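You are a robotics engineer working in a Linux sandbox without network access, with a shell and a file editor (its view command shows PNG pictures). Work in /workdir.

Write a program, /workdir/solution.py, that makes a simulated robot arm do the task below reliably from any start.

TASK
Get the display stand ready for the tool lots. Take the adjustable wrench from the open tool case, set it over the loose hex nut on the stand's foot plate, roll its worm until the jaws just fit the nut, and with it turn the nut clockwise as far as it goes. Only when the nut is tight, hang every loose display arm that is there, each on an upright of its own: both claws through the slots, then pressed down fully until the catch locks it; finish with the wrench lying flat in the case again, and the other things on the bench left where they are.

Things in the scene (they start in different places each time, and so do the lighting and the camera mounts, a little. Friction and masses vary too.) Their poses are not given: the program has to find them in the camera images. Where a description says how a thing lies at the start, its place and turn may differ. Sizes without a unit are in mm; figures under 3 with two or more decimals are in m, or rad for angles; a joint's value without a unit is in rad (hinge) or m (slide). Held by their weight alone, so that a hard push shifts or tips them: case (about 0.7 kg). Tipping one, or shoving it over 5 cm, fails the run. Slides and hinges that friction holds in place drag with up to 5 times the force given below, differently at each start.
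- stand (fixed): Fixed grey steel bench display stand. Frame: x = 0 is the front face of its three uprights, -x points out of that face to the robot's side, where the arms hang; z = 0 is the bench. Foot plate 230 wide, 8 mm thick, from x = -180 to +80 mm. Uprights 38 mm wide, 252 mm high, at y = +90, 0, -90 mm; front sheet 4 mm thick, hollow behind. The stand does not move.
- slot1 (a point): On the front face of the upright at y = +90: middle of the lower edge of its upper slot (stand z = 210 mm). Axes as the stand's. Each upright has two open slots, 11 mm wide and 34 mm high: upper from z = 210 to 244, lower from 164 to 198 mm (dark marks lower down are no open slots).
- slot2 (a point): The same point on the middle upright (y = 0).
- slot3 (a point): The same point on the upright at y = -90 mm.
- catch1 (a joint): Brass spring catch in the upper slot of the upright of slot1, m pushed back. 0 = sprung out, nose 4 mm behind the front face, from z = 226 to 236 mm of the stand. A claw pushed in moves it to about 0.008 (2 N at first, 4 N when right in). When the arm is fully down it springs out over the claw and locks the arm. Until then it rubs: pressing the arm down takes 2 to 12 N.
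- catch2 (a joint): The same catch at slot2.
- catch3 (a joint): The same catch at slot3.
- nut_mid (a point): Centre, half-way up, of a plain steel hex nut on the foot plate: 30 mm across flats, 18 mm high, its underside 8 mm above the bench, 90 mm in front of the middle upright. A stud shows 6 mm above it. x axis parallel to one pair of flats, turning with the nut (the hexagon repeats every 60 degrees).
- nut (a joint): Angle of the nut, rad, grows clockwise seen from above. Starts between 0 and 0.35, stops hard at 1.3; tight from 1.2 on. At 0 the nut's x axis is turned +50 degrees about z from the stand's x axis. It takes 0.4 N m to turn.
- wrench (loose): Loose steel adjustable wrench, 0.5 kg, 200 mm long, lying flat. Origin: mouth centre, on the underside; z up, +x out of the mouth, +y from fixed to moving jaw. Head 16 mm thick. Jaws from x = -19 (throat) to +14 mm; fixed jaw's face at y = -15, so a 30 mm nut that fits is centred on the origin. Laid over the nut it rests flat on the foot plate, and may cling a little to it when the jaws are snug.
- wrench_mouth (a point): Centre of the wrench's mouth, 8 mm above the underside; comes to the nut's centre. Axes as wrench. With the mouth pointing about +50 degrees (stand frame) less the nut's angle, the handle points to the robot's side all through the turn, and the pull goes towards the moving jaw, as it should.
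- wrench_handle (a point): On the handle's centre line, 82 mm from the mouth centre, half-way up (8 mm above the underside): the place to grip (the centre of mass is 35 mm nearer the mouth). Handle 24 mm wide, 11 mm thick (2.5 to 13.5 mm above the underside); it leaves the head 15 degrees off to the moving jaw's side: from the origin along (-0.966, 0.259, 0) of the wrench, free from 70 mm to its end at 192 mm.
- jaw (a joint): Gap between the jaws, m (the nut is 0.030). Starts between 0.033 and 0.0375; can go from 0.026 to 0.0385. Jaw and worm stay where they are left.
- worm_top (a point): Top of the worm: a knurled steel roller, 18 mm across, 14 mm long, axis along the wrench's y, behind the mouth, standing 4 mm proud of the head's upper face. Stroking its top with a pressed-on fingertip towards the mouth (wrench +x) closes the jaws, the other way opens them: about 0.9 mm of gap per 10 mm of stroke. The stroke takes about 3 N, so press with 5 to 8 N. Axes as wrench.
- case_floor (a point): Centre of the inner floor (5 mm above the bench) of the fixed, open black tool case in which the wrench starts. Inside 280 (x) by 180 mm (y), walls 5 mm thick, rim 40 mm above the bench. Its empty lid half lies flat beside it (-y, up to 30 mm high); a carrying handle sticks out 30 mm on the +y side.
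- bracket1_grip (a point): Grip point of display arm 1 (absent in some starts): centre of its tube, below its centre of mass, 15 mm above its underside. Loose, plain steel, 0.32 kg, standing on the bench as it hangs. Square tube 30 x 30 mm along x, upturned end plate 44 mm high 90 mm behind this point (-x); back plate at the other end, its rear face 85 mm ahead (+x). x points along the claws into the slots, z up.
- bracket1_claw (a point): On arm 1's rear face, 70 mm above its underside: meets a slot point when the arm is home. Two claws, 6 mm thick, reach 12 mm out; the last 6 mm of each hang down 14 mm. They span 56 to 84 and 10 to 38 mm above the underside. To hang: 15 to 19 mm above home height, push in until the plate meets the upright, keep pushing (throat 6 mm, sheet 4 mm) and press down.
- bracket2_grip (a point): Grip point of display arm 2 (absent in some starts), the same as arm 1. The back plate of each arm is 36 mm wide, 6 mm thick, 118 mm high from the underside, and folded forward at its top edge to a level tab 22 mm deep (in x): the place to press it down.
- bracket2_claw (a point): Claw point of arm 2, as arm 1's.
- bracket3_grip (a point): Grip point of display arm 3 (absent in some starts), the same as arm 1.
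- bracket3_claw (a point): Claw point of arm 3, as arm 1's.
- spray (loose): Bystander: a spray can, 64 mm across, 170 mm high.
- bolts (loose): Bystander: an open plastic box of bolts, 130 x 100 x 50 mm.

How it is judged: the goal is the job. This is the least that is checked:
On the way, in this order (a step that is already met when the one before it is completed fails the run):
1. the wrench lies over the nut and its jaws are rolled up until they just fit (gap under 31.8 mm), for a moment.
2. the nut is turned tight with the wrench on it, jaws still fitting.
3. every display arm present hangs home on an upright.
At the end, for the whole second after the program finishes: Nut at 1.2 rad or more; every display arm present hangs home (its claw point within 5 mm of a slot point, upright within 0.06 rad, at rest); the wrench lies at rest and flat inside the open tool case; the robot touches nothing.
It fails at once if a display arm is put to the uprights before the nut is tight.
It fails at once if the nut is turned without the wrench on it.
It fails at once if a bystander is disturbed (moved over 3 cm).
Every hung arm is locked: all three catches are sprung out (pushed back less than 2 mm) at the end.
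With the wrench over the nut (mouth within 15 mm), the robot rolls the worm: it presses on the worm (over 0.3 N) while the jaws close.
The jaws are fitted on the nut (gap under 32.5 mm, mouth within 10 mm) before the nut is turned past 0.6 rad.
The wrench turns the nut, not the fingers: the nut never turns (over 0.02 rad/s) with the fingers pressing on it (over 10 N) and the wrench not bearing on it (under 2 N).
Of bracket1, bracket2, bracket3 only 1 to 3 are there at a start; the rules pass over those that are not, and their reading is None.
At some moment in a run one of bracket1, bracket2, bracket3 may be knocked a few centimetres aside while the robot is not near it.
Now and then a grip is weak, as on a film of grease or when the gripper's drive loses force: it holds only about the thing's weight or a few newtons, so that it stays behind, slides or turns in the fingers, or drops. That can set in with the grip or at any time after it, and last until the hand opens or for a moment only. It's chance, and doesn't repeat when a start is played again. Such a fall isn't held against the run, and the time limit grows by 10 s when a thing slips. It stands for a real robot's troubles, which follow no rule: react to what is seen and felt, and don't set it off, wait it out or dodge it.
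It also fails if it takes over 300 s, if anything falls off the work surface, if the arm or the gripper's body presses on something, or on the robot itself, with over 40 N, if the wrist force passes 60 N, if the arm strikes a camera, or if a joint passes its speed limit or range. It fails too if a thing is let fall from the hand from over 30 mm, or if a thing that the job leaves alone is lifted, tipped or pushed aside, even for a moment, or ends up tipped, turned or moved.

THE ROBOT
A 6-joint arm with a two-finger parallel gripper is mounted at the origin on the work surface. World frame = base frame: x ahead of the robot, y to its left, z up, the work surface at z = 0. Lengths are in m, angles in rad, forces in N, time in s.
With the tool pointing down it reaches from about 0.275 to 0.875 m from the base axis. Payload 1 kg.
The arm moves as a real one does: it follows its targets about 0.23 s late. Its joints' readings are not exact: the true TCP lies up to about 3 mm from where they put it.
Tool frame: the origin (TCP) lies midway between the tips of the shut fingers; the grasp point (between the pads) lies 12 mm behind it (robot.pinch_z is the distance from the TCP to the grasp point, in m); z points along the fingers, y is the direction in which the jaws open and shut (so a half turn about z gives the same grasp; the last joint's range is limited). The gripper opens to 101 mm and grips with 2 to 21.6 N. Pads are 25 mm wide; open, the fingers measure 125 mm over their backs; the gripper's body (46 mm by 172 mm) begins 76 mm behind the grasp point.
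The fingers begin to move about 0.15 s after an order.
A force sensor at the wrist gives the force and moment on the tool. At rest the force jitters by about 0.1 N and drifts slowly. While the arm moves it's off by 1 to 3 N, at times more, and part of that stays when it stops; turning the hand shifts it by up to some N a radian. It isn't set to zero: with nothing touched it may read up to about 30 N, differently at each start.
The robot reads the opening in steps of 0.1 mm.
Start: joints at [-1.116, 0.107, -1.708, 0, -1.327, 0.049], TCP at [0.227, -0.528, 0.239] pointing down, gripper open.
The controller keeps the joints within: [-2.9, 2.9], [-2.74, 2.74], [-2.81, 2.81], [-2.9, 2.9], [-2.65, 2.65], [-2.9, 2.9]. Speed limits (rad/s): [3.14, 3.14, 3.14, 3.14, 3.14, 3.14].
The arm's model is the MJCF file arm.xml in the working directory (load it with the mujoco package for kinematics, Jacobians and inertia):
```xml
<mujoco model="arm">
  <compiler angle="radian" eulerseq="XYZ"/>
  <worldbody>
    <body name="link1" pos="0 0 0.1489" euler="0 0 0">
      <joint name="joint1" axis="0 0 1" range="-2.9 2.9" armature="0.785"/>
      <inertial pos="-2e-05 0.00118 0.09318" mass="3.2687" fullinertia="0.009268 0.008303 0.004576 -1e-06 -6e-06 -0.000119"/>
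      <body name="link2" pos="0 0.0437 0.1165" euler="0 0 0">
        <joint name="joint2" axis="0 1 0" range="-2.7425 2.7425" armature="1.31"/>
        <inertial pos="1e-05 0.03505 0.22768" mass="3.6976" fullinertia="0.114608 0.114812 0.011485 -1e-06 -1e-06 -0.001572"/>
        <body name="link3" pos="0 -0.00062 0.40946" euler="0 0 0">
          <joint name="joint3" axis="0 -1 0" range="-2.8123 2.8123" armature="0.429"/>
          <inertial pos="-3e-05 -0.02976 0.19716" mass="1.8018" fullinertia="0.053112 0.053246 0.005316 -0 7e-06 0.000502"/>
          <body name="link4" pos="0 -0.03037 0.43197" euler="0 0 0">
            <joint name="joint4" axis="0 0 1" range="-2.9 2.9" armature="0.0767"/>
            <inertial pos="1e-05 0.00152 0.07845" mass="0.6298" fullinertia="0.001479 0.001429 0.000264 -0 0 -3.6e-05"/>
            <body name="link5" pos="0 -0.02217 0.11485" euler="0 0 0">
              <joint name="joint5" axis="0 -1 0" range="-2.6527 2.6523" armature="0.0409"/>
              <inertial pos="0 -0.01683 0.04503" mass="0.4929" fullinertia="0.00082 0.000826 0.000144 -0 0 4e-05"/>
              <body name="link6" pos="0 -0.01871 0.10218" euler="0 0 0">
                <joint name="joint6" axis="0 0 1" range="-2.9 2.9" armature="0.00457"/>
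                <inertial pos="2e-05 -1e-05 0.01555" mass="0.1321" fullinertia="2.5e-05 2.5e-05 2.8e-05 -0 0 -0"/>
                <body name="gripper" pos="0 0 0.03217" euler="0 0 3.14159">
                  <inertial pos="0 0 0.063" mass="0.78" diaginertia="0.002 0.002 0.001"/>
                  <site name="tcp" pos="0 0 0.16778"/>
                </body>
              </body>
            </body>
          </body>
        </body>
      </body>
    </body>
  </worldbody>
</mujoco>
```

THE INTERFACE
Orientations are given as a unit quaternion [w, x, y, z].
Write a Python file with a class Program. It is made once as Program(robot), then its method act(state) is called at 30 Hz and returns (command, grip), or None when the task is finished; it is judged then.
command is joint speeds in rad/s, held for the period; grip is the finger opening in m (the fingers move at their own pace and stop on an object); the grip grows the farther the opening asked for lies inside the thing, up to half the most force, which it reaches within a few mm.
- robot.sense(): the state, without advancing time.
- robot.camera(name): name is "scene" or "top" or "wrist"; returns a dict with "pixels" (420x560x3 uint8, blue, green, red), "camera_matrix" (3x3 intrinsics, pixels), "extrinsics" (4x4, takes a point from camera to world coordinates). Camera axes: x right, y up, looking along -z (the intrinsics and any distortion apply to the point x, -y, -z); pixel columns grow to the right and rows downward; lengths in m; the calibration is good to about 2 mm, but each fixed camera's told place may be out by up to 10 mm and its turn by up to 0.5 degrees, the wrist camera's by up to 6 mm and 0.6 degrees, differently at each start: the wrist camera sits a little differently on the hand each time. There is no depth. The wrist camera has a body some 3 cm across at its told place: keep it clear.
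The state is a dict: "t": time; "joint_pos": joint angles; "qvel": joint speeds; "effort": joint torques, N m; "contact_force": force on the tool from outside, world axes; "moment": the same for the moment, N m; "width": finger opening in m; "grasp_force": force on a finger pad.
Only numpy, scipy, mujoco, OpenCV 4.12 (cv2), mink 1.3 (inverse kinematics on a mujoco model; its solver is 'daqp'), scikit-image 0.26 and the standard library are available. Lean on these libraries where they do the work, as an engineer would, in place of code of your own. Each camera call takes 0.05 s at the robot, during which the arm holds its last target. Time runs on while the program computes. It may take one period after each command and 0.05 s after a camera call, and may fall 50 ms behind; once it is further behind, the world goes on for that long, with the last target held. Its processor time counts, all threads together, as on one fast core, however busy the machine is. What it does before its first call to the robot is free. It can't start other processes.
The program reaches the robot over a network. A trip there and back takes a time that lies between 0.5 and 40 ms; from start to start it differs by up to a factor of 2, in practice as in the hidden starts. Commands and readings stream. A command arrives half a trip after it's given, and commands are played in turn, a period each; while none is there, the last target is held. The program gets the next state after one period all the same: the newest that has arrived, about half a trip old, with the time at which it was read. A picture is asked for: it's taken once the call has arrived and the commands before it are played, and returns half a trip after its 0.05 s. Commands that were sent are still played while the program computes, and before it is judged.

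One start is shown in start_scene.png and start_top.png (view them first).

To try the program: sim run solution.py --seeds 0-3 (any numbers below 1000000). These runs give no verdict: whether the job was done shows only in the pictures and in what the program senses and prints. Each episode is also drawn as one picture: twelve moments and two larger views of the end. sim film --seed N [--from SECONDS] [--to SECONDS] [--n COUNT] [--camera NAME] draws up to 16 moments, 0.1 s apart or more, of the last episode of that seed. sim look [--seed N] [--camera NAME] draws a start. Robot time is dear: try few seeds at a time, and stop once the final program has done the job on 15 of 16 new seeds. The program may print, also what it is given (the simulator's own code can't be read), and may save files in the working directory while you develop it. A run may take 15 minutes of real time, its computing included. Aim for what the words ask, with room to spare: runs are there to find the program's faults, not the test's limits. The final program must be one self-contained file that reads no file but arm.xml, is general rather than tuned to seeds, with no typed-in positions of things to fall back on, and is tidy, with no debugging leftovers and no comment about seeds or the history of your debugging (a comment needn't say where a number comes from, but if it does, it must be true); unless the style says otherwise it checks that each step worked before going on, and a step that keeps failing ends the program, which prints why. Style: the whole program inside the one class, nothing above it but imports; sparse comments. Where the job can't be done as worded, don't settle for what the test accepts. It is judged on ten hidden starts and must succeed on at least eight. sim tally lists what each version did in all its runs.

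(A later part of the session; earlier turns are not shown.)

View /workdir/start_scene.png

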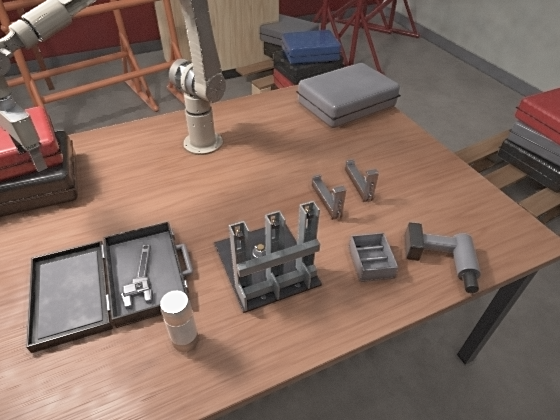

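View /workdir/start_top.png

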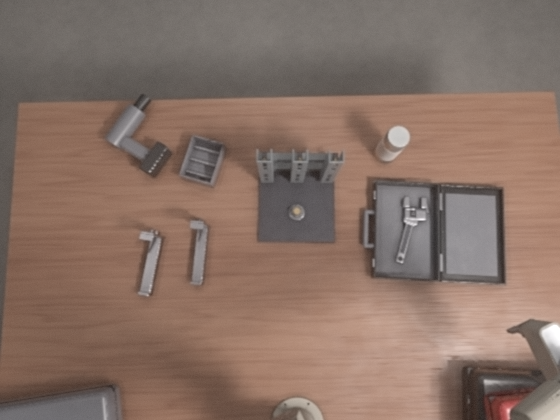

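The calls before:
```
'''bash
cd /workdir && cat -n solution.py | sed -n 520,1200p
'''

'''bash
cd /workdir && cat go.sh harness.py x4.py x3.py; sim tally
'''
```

```text
   520	        rim = [(self.box(-145, 145, -95, 95), 0), (self.box(-130, 130, -80, 80), 1)]
   521	        case_score, self.case = self.scan(top, self.grey, rim, 0.03, (self.wrench @ self.at(-0.085, 0.015))[:2, 3],
   522	                                          (0.06, 0.06), self.yaw(self.wrench) + np.arange(-0.6, 0.6, 0.04), 0.003)[0]
   523	        found = self.scan(top, self.unwooden, self.arm_pattern(), 0.03, *bench, np.arange(-0.7, 0.7, 0.06), 0.004, 3)
   524	        self.arms = [pose for score, pose in found if score > 0.74]
   525	        self.say(f"DBG stand {stand_score:.2f} wrench {_:.2f} case {case_score:.2f} arms {[round(s, 2) for s, p in found]}")
   526	        if stand_score < 0.5 or case_score < 0.3 or not self.arms:
   527	            raise self.Failed("the stand, the case with the wrench or the arms are not to be seen")
   528	
   529	    def calibrate(self):
   530	        """Find the stand and the camera's true place on the hand together, from several views."""
   531	        yield from self.tare()
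   532	        yield from self.rise(0.28)
   533	        views = []
   534	        for place in ((-0.17, 0, 0.25, 0, 0), (-0.13, 0, 0.2, 0, -0.8), (-0.15, 0, 0.12, 0, 0),
   535	                      (-0.14, 0.04, 0.06, -0.8, 0), (-0.14, -0.04, 0.06, 0.8, 0)):
   536	            yield from self.move(self.stand @ self.hand(*place), settle=0.6, limit=25)
   537	            views.append(self.shoot())
   538	        _, nut = self.scan(views[0], self.unwooden, self.plate_pattern(), 0.008, (self.stand @ self.at(-0.09))[:2, 3],
   539	                           (0.03, 0.03), self.yaw(self.stand) + np.arange(-0.1, 0.1, 0.02), 0.002)[0]
   540	        guess = nut @ self.at(0.09)
   541	        edges = [self.stand_edges((np.linalg.inv(guess) @ v["pose"])[:3, 3]) for v in views]
   542	        x, quality = self.fit(views, lambda x: [(np.linalg.inv(v["pose"] @ self.se3(x[6:])) @ guess @ self.se3(x), e)
   543	                                                for v, e in zip(views, edges)],
   544	                              [0.01, 0.01, 0.003, 0.004, 0.004, 0.05] + [0.004] * 3 + [0.007] * 3,
   545	                              (18, 14, 10, 6, 4, 3, 2.5, 2.5))
   546	        if quality < 0.5:
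   547	            raise self.Failed("the stand does not match its model")
   548	        self.stand, self.mount = guess @ self.se3(x), self.mount @ self.se3(x[6:])
   549	        for view in views:
   550	            view["pose"] = view["tool"] @ self.mount
   551	        self.seat = self.level(self.stand @ self.at(-0.09, 0, 0.008))
   552	        self.nut, self.nut_known = self.nut_angle(views[2:], -0.35), True
   553	        self.say(f"DBG calibrated {quality:.2f} {x * 1000} nut {self.nut:.2f}")
   554	        yield from self.tare()
   555	        self.q = np.array(self.state["joint_pos"])
   556	        self.target = self.fk(self.q)
   557	
   558	    # ---- the wrench
   559	
   560	    def see_nut(self):
   561	        yield from self.rise(0.1)
   562	        yield from self.move(self.seat @ self.hand(-0.06, 0, 0.09))
   563	        views = []
   564	        for yaw in (0.3, -0.3):
   565	            yield from self.move(self.seat @ self.at(yaw=yaw) @ self.hand(-0.06, 0, 0.05), settle=0.5)
   566	            views.append(self.shoot())
   567	        self.nut, self.nut_known = self.nut_angle(views, self.nut - 0.65), True
   568	
   569	    def handle(self, z, along):
   570	        return self.wrench @ self.at(yaw=self.HANDLE) @ self.hand(-along, 0, z)
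   571	
   572	    def wrench_angle(self):
   573	        return self.NUT_ZERO + self.yaw(self.seat) - self.yaw(self.wrench)
   574	
   575	    def on_nut(self):
   576	        x, y, z = (np.linalg.inv(self.wrench) @ self.seat)[:3, 3]
   577	        return -0.005 < x < 0.009 and abs(y) < 0.008 and abs(z) < 0.004
   578	
   579	    def in_case(self):
   580	        corners = np.array([(0.014, -0.03), (0.014, 0.036), (-0.188, 0.038), (-0.182, 0.061)])
   581	        M = np.linalg.inv(self.case) @ self.wrench
   582	        inside = (np.abs(corners @ M[:2, :2].T + M[:2, 3]) < (0.145, 0.095)).all()
   583	        return inside and self.wrench[2, 2] > 0.998 and self.wrench[2, 3] < self.seat[2, 3] + 0.002
   584	
   585	    def laid_flat(self, wrench):
   586	        """The same place and turn, lying on whatever surface is there."""
   587	        middle = wrench @ [-0.045, 0.012, 0, 1]
   588	        on_plate = (np.abs((np.linalg.inv(self.seat) @ middle)[:2]) < (0.092, 0.117)).all()
   589	        in_case = (np.abs((np.linalg.inv(self.case) @ middle)[:2]) < (0.14, 0.09)).all()
   590	        z = self.seat[2, 3] - (0 if on_plate else 0.003 if in_case else 0.008)
   591	        return self.at(*wrench[:2, 3], z, self.yaw(wrench))
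   592	
   593	    def see_wrench(self, search=True):
   594	        self.wrench = self.laid_flat(self.wrench)
   595	        above = self.handle(0.06 if search else 0.075, 0.1)
   596	        if np.linalg.norm((above - self.target)[:2, 3]) > 0.1:
   597	            yield from self.rise(0.1)
   598	            yield from self.move(self.shifted(above, 0.035 * self.UP))
   599	        else:
   600	            yield from self.rise(0.06)
   601	        yield from self.move(above, settle=0.6)
   602	        view = self.shoot()
   603	        _, guess = self.scan(view, self.grey, self.wrench_pattern(), self.wrench[2, 3] + 0.015, self.wrench[:2, 3],
   604	                             (0.03, 0.03), self.yaw(self.wrench) + np.arange(-0.21, 0.22, 0.03), 0.0015)[0]
   605	        result = self.best([self.locate_wrench(view, self.laid_flat(g)) for g in (guess, self.wrench)])
   606	        self.say(f"DBG wrench {_:.2f} {result[0]:.2f} {result[1][:3, 3]} gap {result[2] * 1000:.2f}")
   607	        if result[0] < 0.8:
   608	            result = self.best([result] + list(self.propped_wrenches(view)))
   609	            self.say(f"DBG propped {result[0]:.2f} {result[1][:3, 3]} {result[1][2, :3]}")
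   610	        if result[0] > 0.7:
   611	            _, self.wrench, self.gap = result
   612	        elif search:
   613	            yield from self.search_wrench()
   614	        else:
   615	            raise self.Retry("the wrench is not to be found")
   616	
   617	    def propped_wrenches(self, view):
   618	        """Fits for a wrench that lies askew on a rim, the plate's edge or the nut."""
   619	        middle = self.at(-0.05, 0.012, 0.015)
   620	        for z in (0.008, 0.022, 0.038):
   621	            _, guess = self.scan(view, self.grey, self.wrench_pattern(), z + 0.015, self.wrench[:2, 3], (0.04, 0.04),
   622	                                 self.yaw(self.wrench) + np.arange(-0.4, 0.4, 0.04), 0.002)[0]
   623	            for roll, pitch in ((0, 0), (0, 0.25), (0, -0.25), (0.35, 0), (-0.35, 0)):
   624	                start = self.shifted(guess, z * self.UP) @ middle @ self.se3([0, 0, 0, roll, pitch, 0])
   625	                yield self.locate_wrench(view, start @ np.linalg.inv(middle), 0.15, (14, 10, 8, 6, 4, 3, 2.5, 2.5))
   626	
   627	    def search_wrench(self):
   628	        yield from self.rise(0.2)
   629	        self.grip = 0.1
   630	        middle = (self.wrench @ self.at(-0.08, 0.02))[:2, 3]
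   631	        local = np.linalg.inv(self.stand) @ [*middle, 0, 1]
   632	        yield from self.move(self.stand @ self.hand(min(local[0] - 0.05, -0.15), local[1], 0.2), settle=0.6)
   633	        _, self.wrench = self.scan(self.shoot(), self.grey, self.wrench_pattern(), 0.025, middle, (0.18, 0.18),
   634	                                   np.arange(-2.0, 2.0, 0.07), 0.003)[0]
   635	        yield from self.see_wrench(False)
   636	
   637	    def see_held_wrench(self):
   638	        view = self.shoot()
   639	        quality, wrench, _ = self.locate_wrench(view, view["tool"] @ self.held, 0.012)
   640	        self.say(f"DBG held {quality:.2f} {(np.linalg.inv(view['tool']) @ wrench)[:3, 3]} pitch {wrench[2, 0]:.3f} roll {wrench[2, 1]:.3f}")
   641	        if quality < 0.6:
   642	            raise self.Retry("the wrench has moved in the fingers")
   643	        self.wrench, self.held = wrench, np.linalg.inv(view["tool"]) @ wrench
   644	
   645	    def grasp_wrench(self, grasp, width):
   646	        self.grip = width + 0.02
   647	        yield from self.move(grasp @ self.at(z=-0.035), settle=0.3)
   648	        yield from self.tare()
   649	        yield from self.move(grasp, 0.045, 0.5, 12)
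   650	        yield from self.close_on(self.wrench, width)
   651	
   652	    def lift_wrench(self):
   653	        """By the head, across its centre of mass: held by the handle it swings down in the fingers."""
   654	        yield from self.grasp_wrench(self.wrench @ self.hand(-0.042, 0.002, 0.002), 0.066)
   655	        yield from self.nudge(0.024 * self.UP, 0.025, 0.1, 12)
   656	        yield from self.move(self.at(*self.wrench[:2, 3], max(0.06, self.wrench[2, 3] + 0.03), self.yaw(self.wrench))
   657	                             @ np.linalg.inv(self.held), 0.1, 0.4)
   658	        self.see_held_wrench()
   659	
   660	    def lower_wrench(self, place, hover):
   661	        """Carry the wrench above the place, and lower it until it rests there."""
   662	        def above(z):
   663	            return self.shifted(place, z * self.UP) @ np.linalg.inv(self.held)
   664	
   665	        yield from self.move(above(0.055), 0.18, 0.2)
   666	        self.see_held_wrench()
   667	        yield from self.move(above(hover + 0.002), 0.1, 0.5)
   668	        self.see_held_wrench()
   669	        yield from self.move(above(hover), settle=0.3)
   670	        yield from self.tare()
   671	        yield from self.probe(-self.UP, hover + 0.012, 6, 0.018)
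   672	        yield from self.relax()
   673	        self.wrench = self.tool() @ self.held
   674	        if self.wrench[2, 3] > place[2, 3] + 0.005:
   675	            self.nut_known = False
   676	            yield from self.nudge(0.012 * self.UP)
   677	            raise self.Retry("the wrench does not come down flat")
   678	        yield from self.fingers(0.086)
   679	        yield from self.rise(0.045, settle=0.1)
   680	
   681	    def let_go_of_wrench(self):
   682	        if self.carrying:
   683	            self.wrench = self.tool() @ self.held
   684	        if self.holding():
   685	            height = self.wrench[2, 3] - self.seat[2, 3]
   686	            if height > 0.026 and np.linalg.norm((self.wrench - self.seat)[:2, 3]) < 0.04:
   687	                yield from self.nudge(-0.042 * self.level(self.wrench)[:3, 0], 0.1, limit=np.inf)
   688	                self.wrench = self.tool() @ self.held
   689	            yield from self.set_down()
   690	        self.carrying = False
   691	        yield from self.rise(0.1, 0.1, limit=np.inf)
   692	
   693	    def roll_worm(self, goal, tolerance):
   694	        """Stroke the worm with the shut fingertips until the jaw gap has reached the goal."""
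   695	        sign, expected = np.sign(self.gap - goal), 0
   696	        press = 7 if sign > 0 else 10
   697	        self.grip = 0
   698	        yield from self.move(self.wrench @ self.hand(-0.047, 0.01, 0.036), settle=0.5)
   699	        for _ in range(12):
   700	            yield from self.move(self.wrench @ self.hand(-0.047, 0.01, 0.024), settle=0.5)
   701	            quality, wrench, gap = self.locate_wrench(self.shoot(), self.wrench, reaches=(8, 6, 4, 3, 2.5))
   702	            self.say(f"DBG gap {gap * 1000:.2f} {quality:.2f} {(np.linalg.inv(self.seat) @ wrench)[:3, 3]} {self.yaw(wrench):.3f}")
   703	            if quality < 0.6:
   704	                raise self.Retry("the wrench has moved under the fingertips")
   705	            stalled = sign * (self.gap - gap) < 0.25 * expected
   706	            self.wrench, self.gap = wrench, gap
   707	            if sign * (gap - goal) < tolerance + 0.0005 * stalled:
   708	                yield from self.rise(self.wrench[2, 3] + 0.04)
   709	                return
   710	            press = min(press + 4 * stalled, 20)
   711	            expected = min(abs(gap - goal), 0.00144)
   712	            if sign < 0:
   713	                yield from self.move(self.wrench @ self.hand(-0.032, 0.01, 0.024), settle=0.4)
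   714	            yield from self.stroke(sign * self.wrench[:3, 0], expected / 0.09, press)
   715	        raise self.Retry("the jaws do not move")
   716	
   717	    def stroke(self, ahead, length, press):
   718	        yield from self.tare()
   719	        if not (yield from self.probe(-self.UP, 0.012, 3, 0.01)):
   720	            raise self.Retry("the fingertips missed the worm")
   721	        start = self.tool()
   722	        for i in range(8 + int((length + 0.002 * press) / 0.014 / self.DT)):
   723	            if (self.tool() - start)[:3, 3] @ ahead > length - 0.002:
   724	                break
   725	            dz = np.clip((self.force()[2] - press) * 8e-4, -0.006, 0.006)
   726	            yield from self.step(self.shifted(self.target, (self.UP * dz + ahead * 0.014 * (i >= 8)) * self.DT))
   727	        lead = (self.target - self.tool())[:3, 3] @ ahead
   728	        yield from self.step(self.shifted(self.target, -ahead * (lead - 0.002)))
   729	        yield from self.rise(start[2, 3] + 0.006, settle=0.1)
   730	
   731	    def tighten_nut(self):
   732	        yield from self.see_wrench()
   733	        if not self.on_nut():
   734	            if not self.nut_known:
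   735	                yield from self.see_nut()
   736	                yield from self.see_wrench()
   737	            if self.gap < 0.0325:
   738	                yield from self.roll_worm(0.034, 0.001)
   739	            yield from self.lift_wrench()
   740	            yield from self.lower_wrench(self.seat @ self.at(yaw=self.NUT_ZERO - self.nut)
   741	                                         @ self.at(-0.002, (0.03 - self.gap) / 2), 0.022)
   742	            self.wrench = self.laid_flat(self.wrench)
   743	        if self.gap > 0.0309:
   744	            yield from self.roll_worm(0.0305, 0.0003)
   745	            yield from self.see_wrench()
   746	        if not self.on_nut() or self.gap > 0.0314:
   747	            raise self.Retry("the jaws do not fit on the nut")
   748	        yield from self.turn_nut()
   749	
   750	    def turn_nut(self):
   751	        left = self.NUT_STOP - self.wrench_angle()
   752	        yield from self.grasp_wrench(self.handle(0.004, 0.102), 0.024)
   753	        yield from self.tare()
   754	        start, self.nut_known = self.target, False
   755	
   756	        def bearing(T):
   757	            return np.arctan2(*(self.seat - T)[1::-1, 3])
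   758	
   759	        def swung(angle):
   760	            return self.seat @ self.at(yaw=-angle) @ np.linalg.inv(self.seat) @ start
   761	
   762	        # The arm gives way under the load, so the hand's own turn follows the handle's measured swing.
   763	        ordered = flex = drag = lift = 0
   764	        while True:
   765	            turned = bearing(start) - bearing(self.tool())
   766	            self.nut = min(self.NUT_STOP - left + turned, self.NUT_STOP)
< truncated lines 248-386 >
...[2, 1]))
   906	        from_tube = self.se3([0, 0, 0, side * np.pi / 2, 0, 0]) @ self.at(z=-0.015)
   907	        tube = arm @ np.linalg.inv(from_tube)
   908	        points = np.vstack([self.obstacles(self.arms[1:]), self.arm_points(arm, False)])
   909	        options = []
   910	        for x in (0, -0.015, -0.03):
   911	            for roll in (0, 0.15, -0.15, 0.3, -0.3, 0.42, -0.42):
   912	                for pitch in (0, -0.3):
   913	                    grip = self.at(x, pitch=pitch) @ self.hand(z=-0.007)
   914	                    grasp = tube @ self.se3([0, 0, 0, roll, 0, 0]) @ grip
   915	                    room = self.clearance(grasp, points)
   916	                    options.append((min(room, 0.012) + 0.05 * x - 0.006 * abs(roll) + 0.002 * pitch, room, roll, grip, grasp))
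   917	        _, room, roll, grip, grasp = self.best(options)
   918	        self.say(f"DBG aside {side} room {room:.3f} {grasp[:3, 2]}")
   919	        if room < -0.004:
   920	            raise self.Failed("an arm lies where the hand cannot get at it")
   921	        self.grip = 0.052
   922	        yield from self.rise(0.2)
   923	        yield from self.move(grasp @ self.at(z=-0.2))
   924	        yield from self.move(grasp @ self.at(z=-0.04), 0.15, 0.4)
   925	        yield from self.tare()
   926	        yield from self.move(grasp, 0.04, 0.4, 10)
   927	        yield from self.close_on(self.tool() @ np.linalg.inv(grip) @ from_tube, 0.034)
   928	        self.hold = 0.034
   929	        yield from self.move(grasp @ self.at(z=-max(0.068 - tube[2, 3], 0.025)), 0.05, 0.3)
   930	        # Gripped aslant, the tube stays a little askew between the pads, which shows in the opening.
   931	        askew = -np.sign(roll) * max(self.state["width"] - 0.03, 0) / 0.017
   932	        self.held = np.linalg.inv(grip) @ self.se3([0, 0, 0, askew, 0, 0]) @ from_tube
   933	        spot = self.clear_spot()
   934	        yield from self.move(self.reachable(self.shifted(self.target, [min(spot[0, 3] - grasp[0, 3], 0), 0, 0])), 0.15)
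   935	        rest = spot @ self.at(z=0.018 if side else 0.015) @ from_tube
   936	        for z in (0.055, 0.012):
   937	            yield from self.move(self.shifted(rest, z * self.UP) @ np.linalg.inv(self.held), 0.15)
   938	        yield from self.set_down()
   939	        self.arms[0] = rest
   940	        yield from self.rise(0.14)
   941	        if side:
   942	            yield from self.stand_up(side)
   943	
   944	    def stand_up(self, side):
   945	        """Pinch the edge of a lying arm's back plate and roll the arm upright about its lower edge."""
   946	        arm, lean = self.arms[0], np.radians(35)
   947	        inward = -np.array([0, side * np.cos(lean), np.sin(lean)])
   948	        across = np.array([0, side * np.sin(lean), -np.cos(lean)])
   949	        across *= np.sign(arm[:3, :3] @ across @ arm[:3, 3])
   950	        grip = self.at(0.082, side * 0.008, 0.08)
   951	        grip[:3, :3] = np.c_[across, np.cross(inward, across), inward]
   952	        edge = self.at(y=-side * 0.018)
   953	        self.grip = 0.028
   954	        yield from self.move(arm @ grip @ self.at(z=-0.11))
   955	        yield from self.move(arm @ grip @ self.at(z=-0.03), settle=0.4)
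   956	        yield from self.tare()
   957	        yield from self.move(arm @ grip, 0.03, 0.5, 10)
   958	        yield from self.fingers(0)
   959	        if not 0.004 < self.state["width"] < 0.011:
   960	            raise self.Retry("the fingers missed the back plate")
   961	        for u in np.linspace(0, 1, 100):
   962	            rolled = arm @ edge @ self.se3([0, 0, 0, -side * 1.52 * u * u * (3 - 2 * u), 0, 0]) @ np.linalg.inv(edge)
   963	            yield from self.step(rolled @ grip)
   964	        yield from self.wait(0.4)
   965	        yield from self.fingers(0.028)
   966	        self.arms[0] = self.at(*rolled[:2, 3], self.stand[2, 3], self.yaw(arm))
   967	        yield from self.move(self.target @ self.at(z=-0.06), 0.1)
   968	        yield from self.rise(0.2)
   969	        yield from self.move(self.arms[0] @ self.hand(z=0.22))
   970	
   971	    def grasp_arm(self):
   972	        """Grip the tube with the gripper's body against the tab: the pads alone let the catch tilt the arm."""
   973	        arm, grip = self.arms[0], self.BRACED
   974	        self.grip = 0.048
   975	        yield from self.move(arm @ self.hand(-0.01, 0, 0.16))
   976	        yield from self.move(arm @ self.hand(-0.01, 0, 0.11), settle=0.6)
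   977	        quality, arm = self.locate_arm(self.shoot(), arm)
   978	        self.say(f"DBG arm {quality:.2f} {arm[:3, 3]}")
   979	        if quality < 0.55:
   980	            raise self.Retry("the arm is not where it was")
   981	        self.arms[0] = self.picked = arm
   982	        yield from self.move(arm @ self.hand(grip - 0.007, 0, 0.05), settle=0.3)
   983	        yield from self.tare()
   984	        yield from self.move(arm @ self.hand(grip - 0.007, 0, 0.0035), 0.06, 0.3, 10)
   985	        yield from self.move(arm @ self.hand(grip + 0.0015, 0, 0.0035), 0.015, 0.5, 10)
   986	        yield from self.close_on(self.tool() @ self.braced_arm(), 0.03)
   987	        quality, self.as_grasped = self.measure_held_arm(True)
   988	        self.say(f"DBG grasped {quality:.2f} {self.as_grasped * 1000}")
   989	        if quality < 0.5 or (np.abs(self.as_grasped) > (0.004, 0.04)).any():
   990	            self.as_grasped = np.zeros(2)
   991	        self.as_grasped[1] = min(self.as_grasped[1], 0)
   992	
   993	    def braced_arm(self, slide=0.0, pitch=0.0):
   994	        """The arm's pose in the hand, slid upwards and pitched about the tab's edge on the gripper's body."""
   995	        tab = self.at(0.063, 0, 0.115)
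   996	        return np.linalg.inv(self.hand(self.BRACED, 0, 0.0035)) @ tab @ self.at(z=slide, pitch=pitch) @ np.linalg.inv(tab)
   997	
   998	    def measure_held_arm(self, claws):
   999	        """Returns (quality, [slide, pitch]) from the top of the back plate and, if in sight, the upper claw."""
  1000	        view, edges = self.shoot(fingers=False), self.held_arm_edges(claws)
  1001	        M = np.linalg.inv(self.mount)
  1002	        lowest = -np.inf if claws else 0.207 - self.claw_point(self.braced_arm())[2]
  1003	        results = []
  1004	        for slide in (0, -0.003, 0.003, -0.007, -0.012, -0.017):
  1005	            x, quality = self.fit([view], lambda x: [(M @ self.braced_arm(slide + x[0], x[1]) @ self.at(y=x[2]), edges)],
  1006	                                  [0.003, 0.02 if claws else 1e-4, 0.0005], (20, 14, 10, 7))
  1007	            results.append((quality * (slide + x[0] > lowest), x[:2] + [slide, 0]))
  1008	            if results[-1][0] > 0.8:
  1009	                break
  1010	        return self.best(results)
  1011	
  1012	    def see_held_arm(self, claws=True):
  1013	        quality, shift = self.measure_held_arm(claws)
  1014	        shift = (shift - self.as_grasped) * [1, claws]
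  1015	        self.say(f"DBG held arm {quality:.2f} {shift * 1000}")
  1016	        if quality > 0.6:
  1017	            self.held = self.braced_arm(*shift)
  1018	        return quality > 0.6 and (not claws or (shift[0] > -0.007 and abs(shift[1]) < 0.06))
  1019	
  1020	    def check_carried_arm(self):
  1021	        if not self.see_held_arm():
  1022	            raise self.Retry("the arm has moved in the fingers")
  1023	
  1024	    def hang_arm(self, y):
  1025	        def room(arm, grips):
  1026	            points = self.obstacles([other for other in self.arms if other is not arm])
  1027	            return min(self.clearance(arm @ self.hand(x, 0, 0.0035), points) for x in grips)
  1028	
  1029	        yield from self.see_arms()
  1030	        braced = (self.BRACED - 0.007, self.BRACED + 0.002)
  1031	        self.arms = sorted(self.arms, key=lambda arm: -room(arm, braced))
  1032	        self.say(f"DBG room {[round(room(arm, braced) * 1000) for arm in self.arms]}")
  1033	        if room(self.arms[0], braced) < 0.004:
  1034	            self.arms = sorted(self.arms, key=lambda arm: -room(arm, [0]))
  1035	            yield from self.move_arm_aside()
  1036	        yield from self.grasp_arm()
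  1037	        yield from self.nudge(0.015 * self.UP, 0.03, 0.4)
  1038	        self.check_carried_arm()
  1039	        yield from self.rise(0.16, 0.12)
  1040	        yield from self.move(self.before_slot(0.04, self.lane()), 0.15)
  1041	        yield from self.move(self.before_slot(0.026, y), 0.15, 0.4)
  1042	        self.check_carried_arm()
  1043	        try:
  1044	            yield from self.insert_arm(y)
  1045	            yield from self.seat_arm()
  1046	        except self.Retry:
  1047	            yield from self.halt()
  1048	            if self.holding() or self.claw_point()[0] < -0.008:
  1049	                raise
  1050	        self.arms[0] = self.tool() @ self.held
  1051	        self.hold = None
  1052	        yield from self.relax()
  1053	        yield from self.fingers(0.048)
  1054	        yield from self.nudge(-0.012 * self.stand[:3, 0])
  1055	        yield from self.lock_arm(y)
  1056	        self.arms.pop(0)
  1057	        self.hung.append(self.stand @ self.at(-0.085, y, 0.14))
  1058	
  1059	    def lane(self):
  1060	        return np.clip((np.linalg.inv(self.stand) @ self.picked)[1, 3], -0.16, 0.16)
  1061	
  1062	    def before_slot(self, distance, y, dz=0.0):
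  1063	        """The arm leans back a little, so that the push on its tab brings both claws right in."""
  1064	        arm = self.stand @ self.at(-distance, y, 0.227 + dz, 0, -0.008) @ self.at(-0.085, 0, -0.07)
  1065	        return arm @ np.linalg.inv(self.held)
  1066	
  1067	    def claw_point(self, held=None):
  1068	        """Of the held arm, in the stand's frame."""
  1069	        held = self.held if held is None else held
  1070	        return (np.linalg.inv(self.stand) @ self.tool() @ held @ [0.085, 0, 0.07, 1])[:3]
  1071	
  1072	    def insert_arm(self, y):
  1073	        for dy, dz in ((0, 0), (0, 0.0025), (0, -0.0025), (0.0025, 0), (-0.0025, 0)):
  1074	            yield from self.move(self.before_slot(0.016, y + dy, dz), settle=0.4)
  1075	            yield from self.tare()
  1076	            yield from self.probe(self.stand[:3, 0], 0.03, 8, 0.014)
  1077	            yield from self.wait(0.2)
  1078	            self.say(f"DBG in {self.claw_point()} {self.force()}")
  1079	            if self.claw_point()[0] > -0.004:
  1080	                return
  1081	            yield from self.nudge(-0.012 * self.stand[:3, 0], settle=0.4)
  1082	            self.check_carried_arm()
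  1083	        raise self.Retry("the claws do not enter the slots")
  1084	
  1085	    def seat_arm(self):
  1086	        """Press the arm down with the gripper's body pushing on its tab, until the claws have hooked in."""
  1087	        ahead = self.stand[:3, 0]
  1088	        for _ in range(3):
  1089	            entry = self.target
  1090	            for _ in range(110):
  1091	                dx = np.clip((9 + self.force() @ ahead) * 12e-4, -0.006, 0.006)
  1092	                yield from self.step(self.shifted(self.target, (ahead * dx - self.UP * 0.011) * self.DT))
  1093	                if self.force()[2] > 18 or self.claw_point()[2] < 0.2105:
  1094	                    break
  1095	            yield from self.wait(0.2)
  1096	            seen = self.see_held_arm(False)
  1097	            self.say(f"DBG down {self.claw_point()} {self.force()}")
  1098	            if seen and self.claw_point()[2] < 0.218:
  1099	                break
  1100	            yield from self.fingers(0.048)
  1101	            yield from self.move(entry, 0.03, 0.4)
  1102	            if self.see_held_arm(False) and self.claw_point()[2] < 0.218:
  1103	                break
  1104	            yield from self.close_on(self.tool() @ self.held, 0.03)
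  1105	        else:
  1106	            raise self.Retry("the arm does not slide down")
  1107	
  1108	    def lock_arm(self, y):
  1109	        """Press on the tab; its height and the sprung catch show that the arm is home."""
  1110	        yield from self.rise(0.28, 0.18, 0.1)
  1111	        self.grip = 0
  1112	        over = self.stand @ self.hand(-0.014, y, 0.272)
  1113	        yield from self.move(self.shifted(over, 0.008 * self.UP), settle=0.2)
  1114	        for press in (18, 26, 34):
  1115	            yield from self.move(over, settle=0.4)
  1116	            yield from self.tare()
  1117	            touched = yield from self.probe(-self.UP, 0.025, 2.5, 0.025)
  1118	            if touched:
  1119	                yield from self.probe(-self.UP, 0.0015 * press, press, 0.03)
  1120	            yield from self.wait(0.2)
  1121	            height = (np.linalg.inv(self.stand) @ self.tool())[2, 3]
  1122	            yield from self.move(over, settle=0.6)
  1123	            if not touched or height < 0.255:
  1124	                raise self.Retry("the arm has come off the upright")
  1125	            sprung = self.catch_sprung(y)
  1126	            self.say(f"DBG pressed {height:.4f} {sprung}")
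  1127	            if height < (0.2605 if sprung else 0.2585):
  1128	                return
  1129	        raise self.Failed("the arm cannot be pressed home")
  1130	
  1131	    def catch_sprung(self, y):
  1132	        """Seen from above, the brass nose covers the place where a claw would hold it back."""
  1133	        view = self.shoot()
  1134	        points = np.array([(x, y + dy, 0.236) for x in (0.0065, 0.008, 0.0095) for dy in (-0.0015, 0, 0.0015)])
  1135	        u, v = np.round(self.project(view, np.linalg.inv(view["pose"]) @ self.stand, points)).astype(int).T
  1136	        blue, _, red = np.median(view["image"][v, u], 0)
  1137	        self.say(f"DBG brass {blue} {_} {red}")
  1138	        return red > 1.35 * blue + 5
  1139	
  1140	    def let_go_of_arm(self):
  1141	        if self.holding():
  1142	            home = self.picked @ np.linalg.inv(self.held)
  1143	            x, y, z = self.claw_point()
  1144	            if z > 0.19 and np.linalg.norm((home - self.target)[:2, 3]) > 0.02:
  1145	                for place in ((-x, y), (0.04, y), (0.04, self.lane())):
  1146	                    yield from self.move(self.before_slot(*place), 0.2)
  1147	                yield from self.move(self.shifted(home, 0.157 * self.UP), 0.2)
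  1148	            yield from self.nudge(min(0.05 - self.target[2, 3], 0) * self.UP, 0.15)
  1149	            self.arms[0] = self.tool() @ self.held
  1150	            yield from self.set_down()
  1151	        elif self.carrying:
  1152	            self.arms[0], self.carrying = self.tool() @ self.held, False
  1153	        else:
  1154	            yield from self.fingers(max(self.grip, 0.028))
  1155	        yield from self.move(self.target @ self.at(-0.008), limit=np.inf)
  1156	        yield from self.move(self.target @ self.at(z=-np.clip(0.2 - self.target[2, 3], 0, 0.15)), 0.15)
```

```text
#!/bin/bash
cat solution.py harness.py $2 > dev.py
sim run dev.py --seeds $1 > last.txt; cat last.txt
awk '/^seed [0-9]+: /{s=$2; sub(":","",s)} /^ *key /{system("mv d/r"$2".pkl d/s"s".pkl")}' last.txt

Base = Program
import pickle, os, traceback, time
np.set_printoptions(precision=4, suppress=True, linewidth=150)
class Program(Base):
    def __init__(s, robot):
        s.log=[]; s.shots=[]; s.text=[]; s.fits=[]
        super().__init__(robot)
        s.key='%d'%abs(s.state['contact_force']@[1e3,1e5,1e7])
        print('key',s.key)
    def shoot(s,name='wrist',**k):
        v=super().shoot(name,**k); v['t']=s.state['t']; v['name']=name; s.shots.append(v); return v
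    def fit(s,views,model,*a,**k):
        x,q=super().fit(views,model,*a,**k)
        for v,me in zip(views,model(x)): v.setdefault('fits',[]).append((q,me))
        return x,q
    def act(s,st):
        try: r=super().act(st)
        except Exception: print(traceback.format_exc()); r=None
        s.log.append(np.r_[st['t'],s.target[:3,3],s.tool()[:3,3],s.force(),st['moment'],st['width'],st['grasp_force'],s.grip,s.yaw(s.target),st['contact_force']])
        if r is None:
            for v in s.shots: v['image']=v['image'].astype(np.uint8)
            pickle.dump(dict(log=np.array(s.log),shots=s.shots,stand=getattr(s,'stand',None),mount=s.mount),open(f'd/r{s.key}.pkl','wb'))
        return r
class Program(Program):
    t_drop=None; plan=None
    def act(s,st):
        if s.t_drop and st['t']>s.t_drop and s.carrying: s.grip=s.w+.001 if st["t"]<s.t_drop+.4 else 0
        if s.t_drop and st['t']>s.t_drop+.5: s.t_drop=None
        return super().act(st)
    def lower_wrench(s,place,hover):
        if s.plan is None:
            rng=np.random.default_rng(int(s.key)); s.plan={.022:[rng.uniform(.55,1.3)],.01:[rng.uniform(.5,1.4)]}
        if s.plan[hover]:
            d=s.plan[hover].pop(); s.w=s.state['width']; s.t_drop=s.state['t']+d; s.say(f'TEST drop in {d:.2f}')
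        yield from super().lower_wrench(place,hover)
    def survey(s):
        super().survey(); s.arms=[]
class Program(Program):
    t_drop=None; delays=None
    def act(s,st):
        if s.t_drop and st['t']>s.t_drop and s.carrying: s.grip=s.w+.0005 if st["t"]<s.t_drop+.5 else 0
        if s.t_drop and st['t']>s.t_drop+.6: s.t_drop=None
        return super().act(st)
    def close_on(s,*a):
        yield from super().close_on(*a)
        s.w=s.state['width']
        if s.delay: s.t_drop=s.state['t']+s.delay; s.say(f'TEST drop in {s.delay:.1f}'); s.delay=0
    def job(s):
        s.survey(); yield from s.calibrate()
        rng=np.random.default_rng(int(s.key))
        for y,d in zip(np.linspace(.09,-.09,len(s.arms))[::-1],(6.,4.,2.8)):
            s.delay=d+rng.uniform(-1,1)
            yield from s.attempt('hang',lambda:s.hang_arm(y),s.let_go_of_arm)
            s.say('LOCKED')
versions 1-2: 3 runs
version 3, dev.py: 1 runs, on seeds 0; peak wrist force 25 N, highest fall 8 mm, largest shift of a thing to be left alone 0 mm
version 4, dev.py: 1 runs, on seeds 0; peak wrist force 16 N, highest fall 1 mm, largest shift of a thing to be left alone 0 mm
version 5, dev.py: 1 runs, on seeds 0; peak wrist force 27 N, highest fall 0 mm, largest shift of a thing to be left alone 0 mm
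version 6, dev.py: 1 runs, on seeds 0; peak wrist force 15 N, highest fall 6 mm, largest shift of a thing to be left alone 0 mm
version 7, dev.py: 1 runs, on seeds 0; peak wrist force 20 N, highest fall 0 mm, largest shift of a thing to be left alone 0 mm
version 8, dev.py: 3 runs, on seeds 1-3; peak wrist force 24 N, highest fall 0 mm, largest shift of a thing to be left alone 0 mm
version 9, dev.py: 3 runs, on seeds 0-1,5; peak wrist force 23 N, highest fall 0 mm, largest shift of a thing to be left alone 0 mm
version 10, dev.py: 3 runs, on seeds 0-1,5; peak wrist force 5 N, highest fall 120 mm, largest shift of a thing to be left alone 0 mm
version 11, dev.py: 2 runs, on seeds 1,5; peak wrist force 7 N, highest fall 122 mm, largest shift of a thing to be left alone 0 mm
version 12, dev.py: 2 runs, on seeds 1,5; peak wrist force 24 N, highest fall 116 mm, largest shift of a thing to be left alone 0 mm
version 13, dev.py: 6 runs, on seeds 6-11; peak wrist force 24 N, highest fall 0 mm, largest shift of a thing to be left alone 0 mm
version 14, dev.py: 4 runs, on seeds 12-15; peak wrist force 44 N, highest fall 37 mm, largest shift of a thing to be left alone 0 mm
The program as it stands hasn't run.
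```

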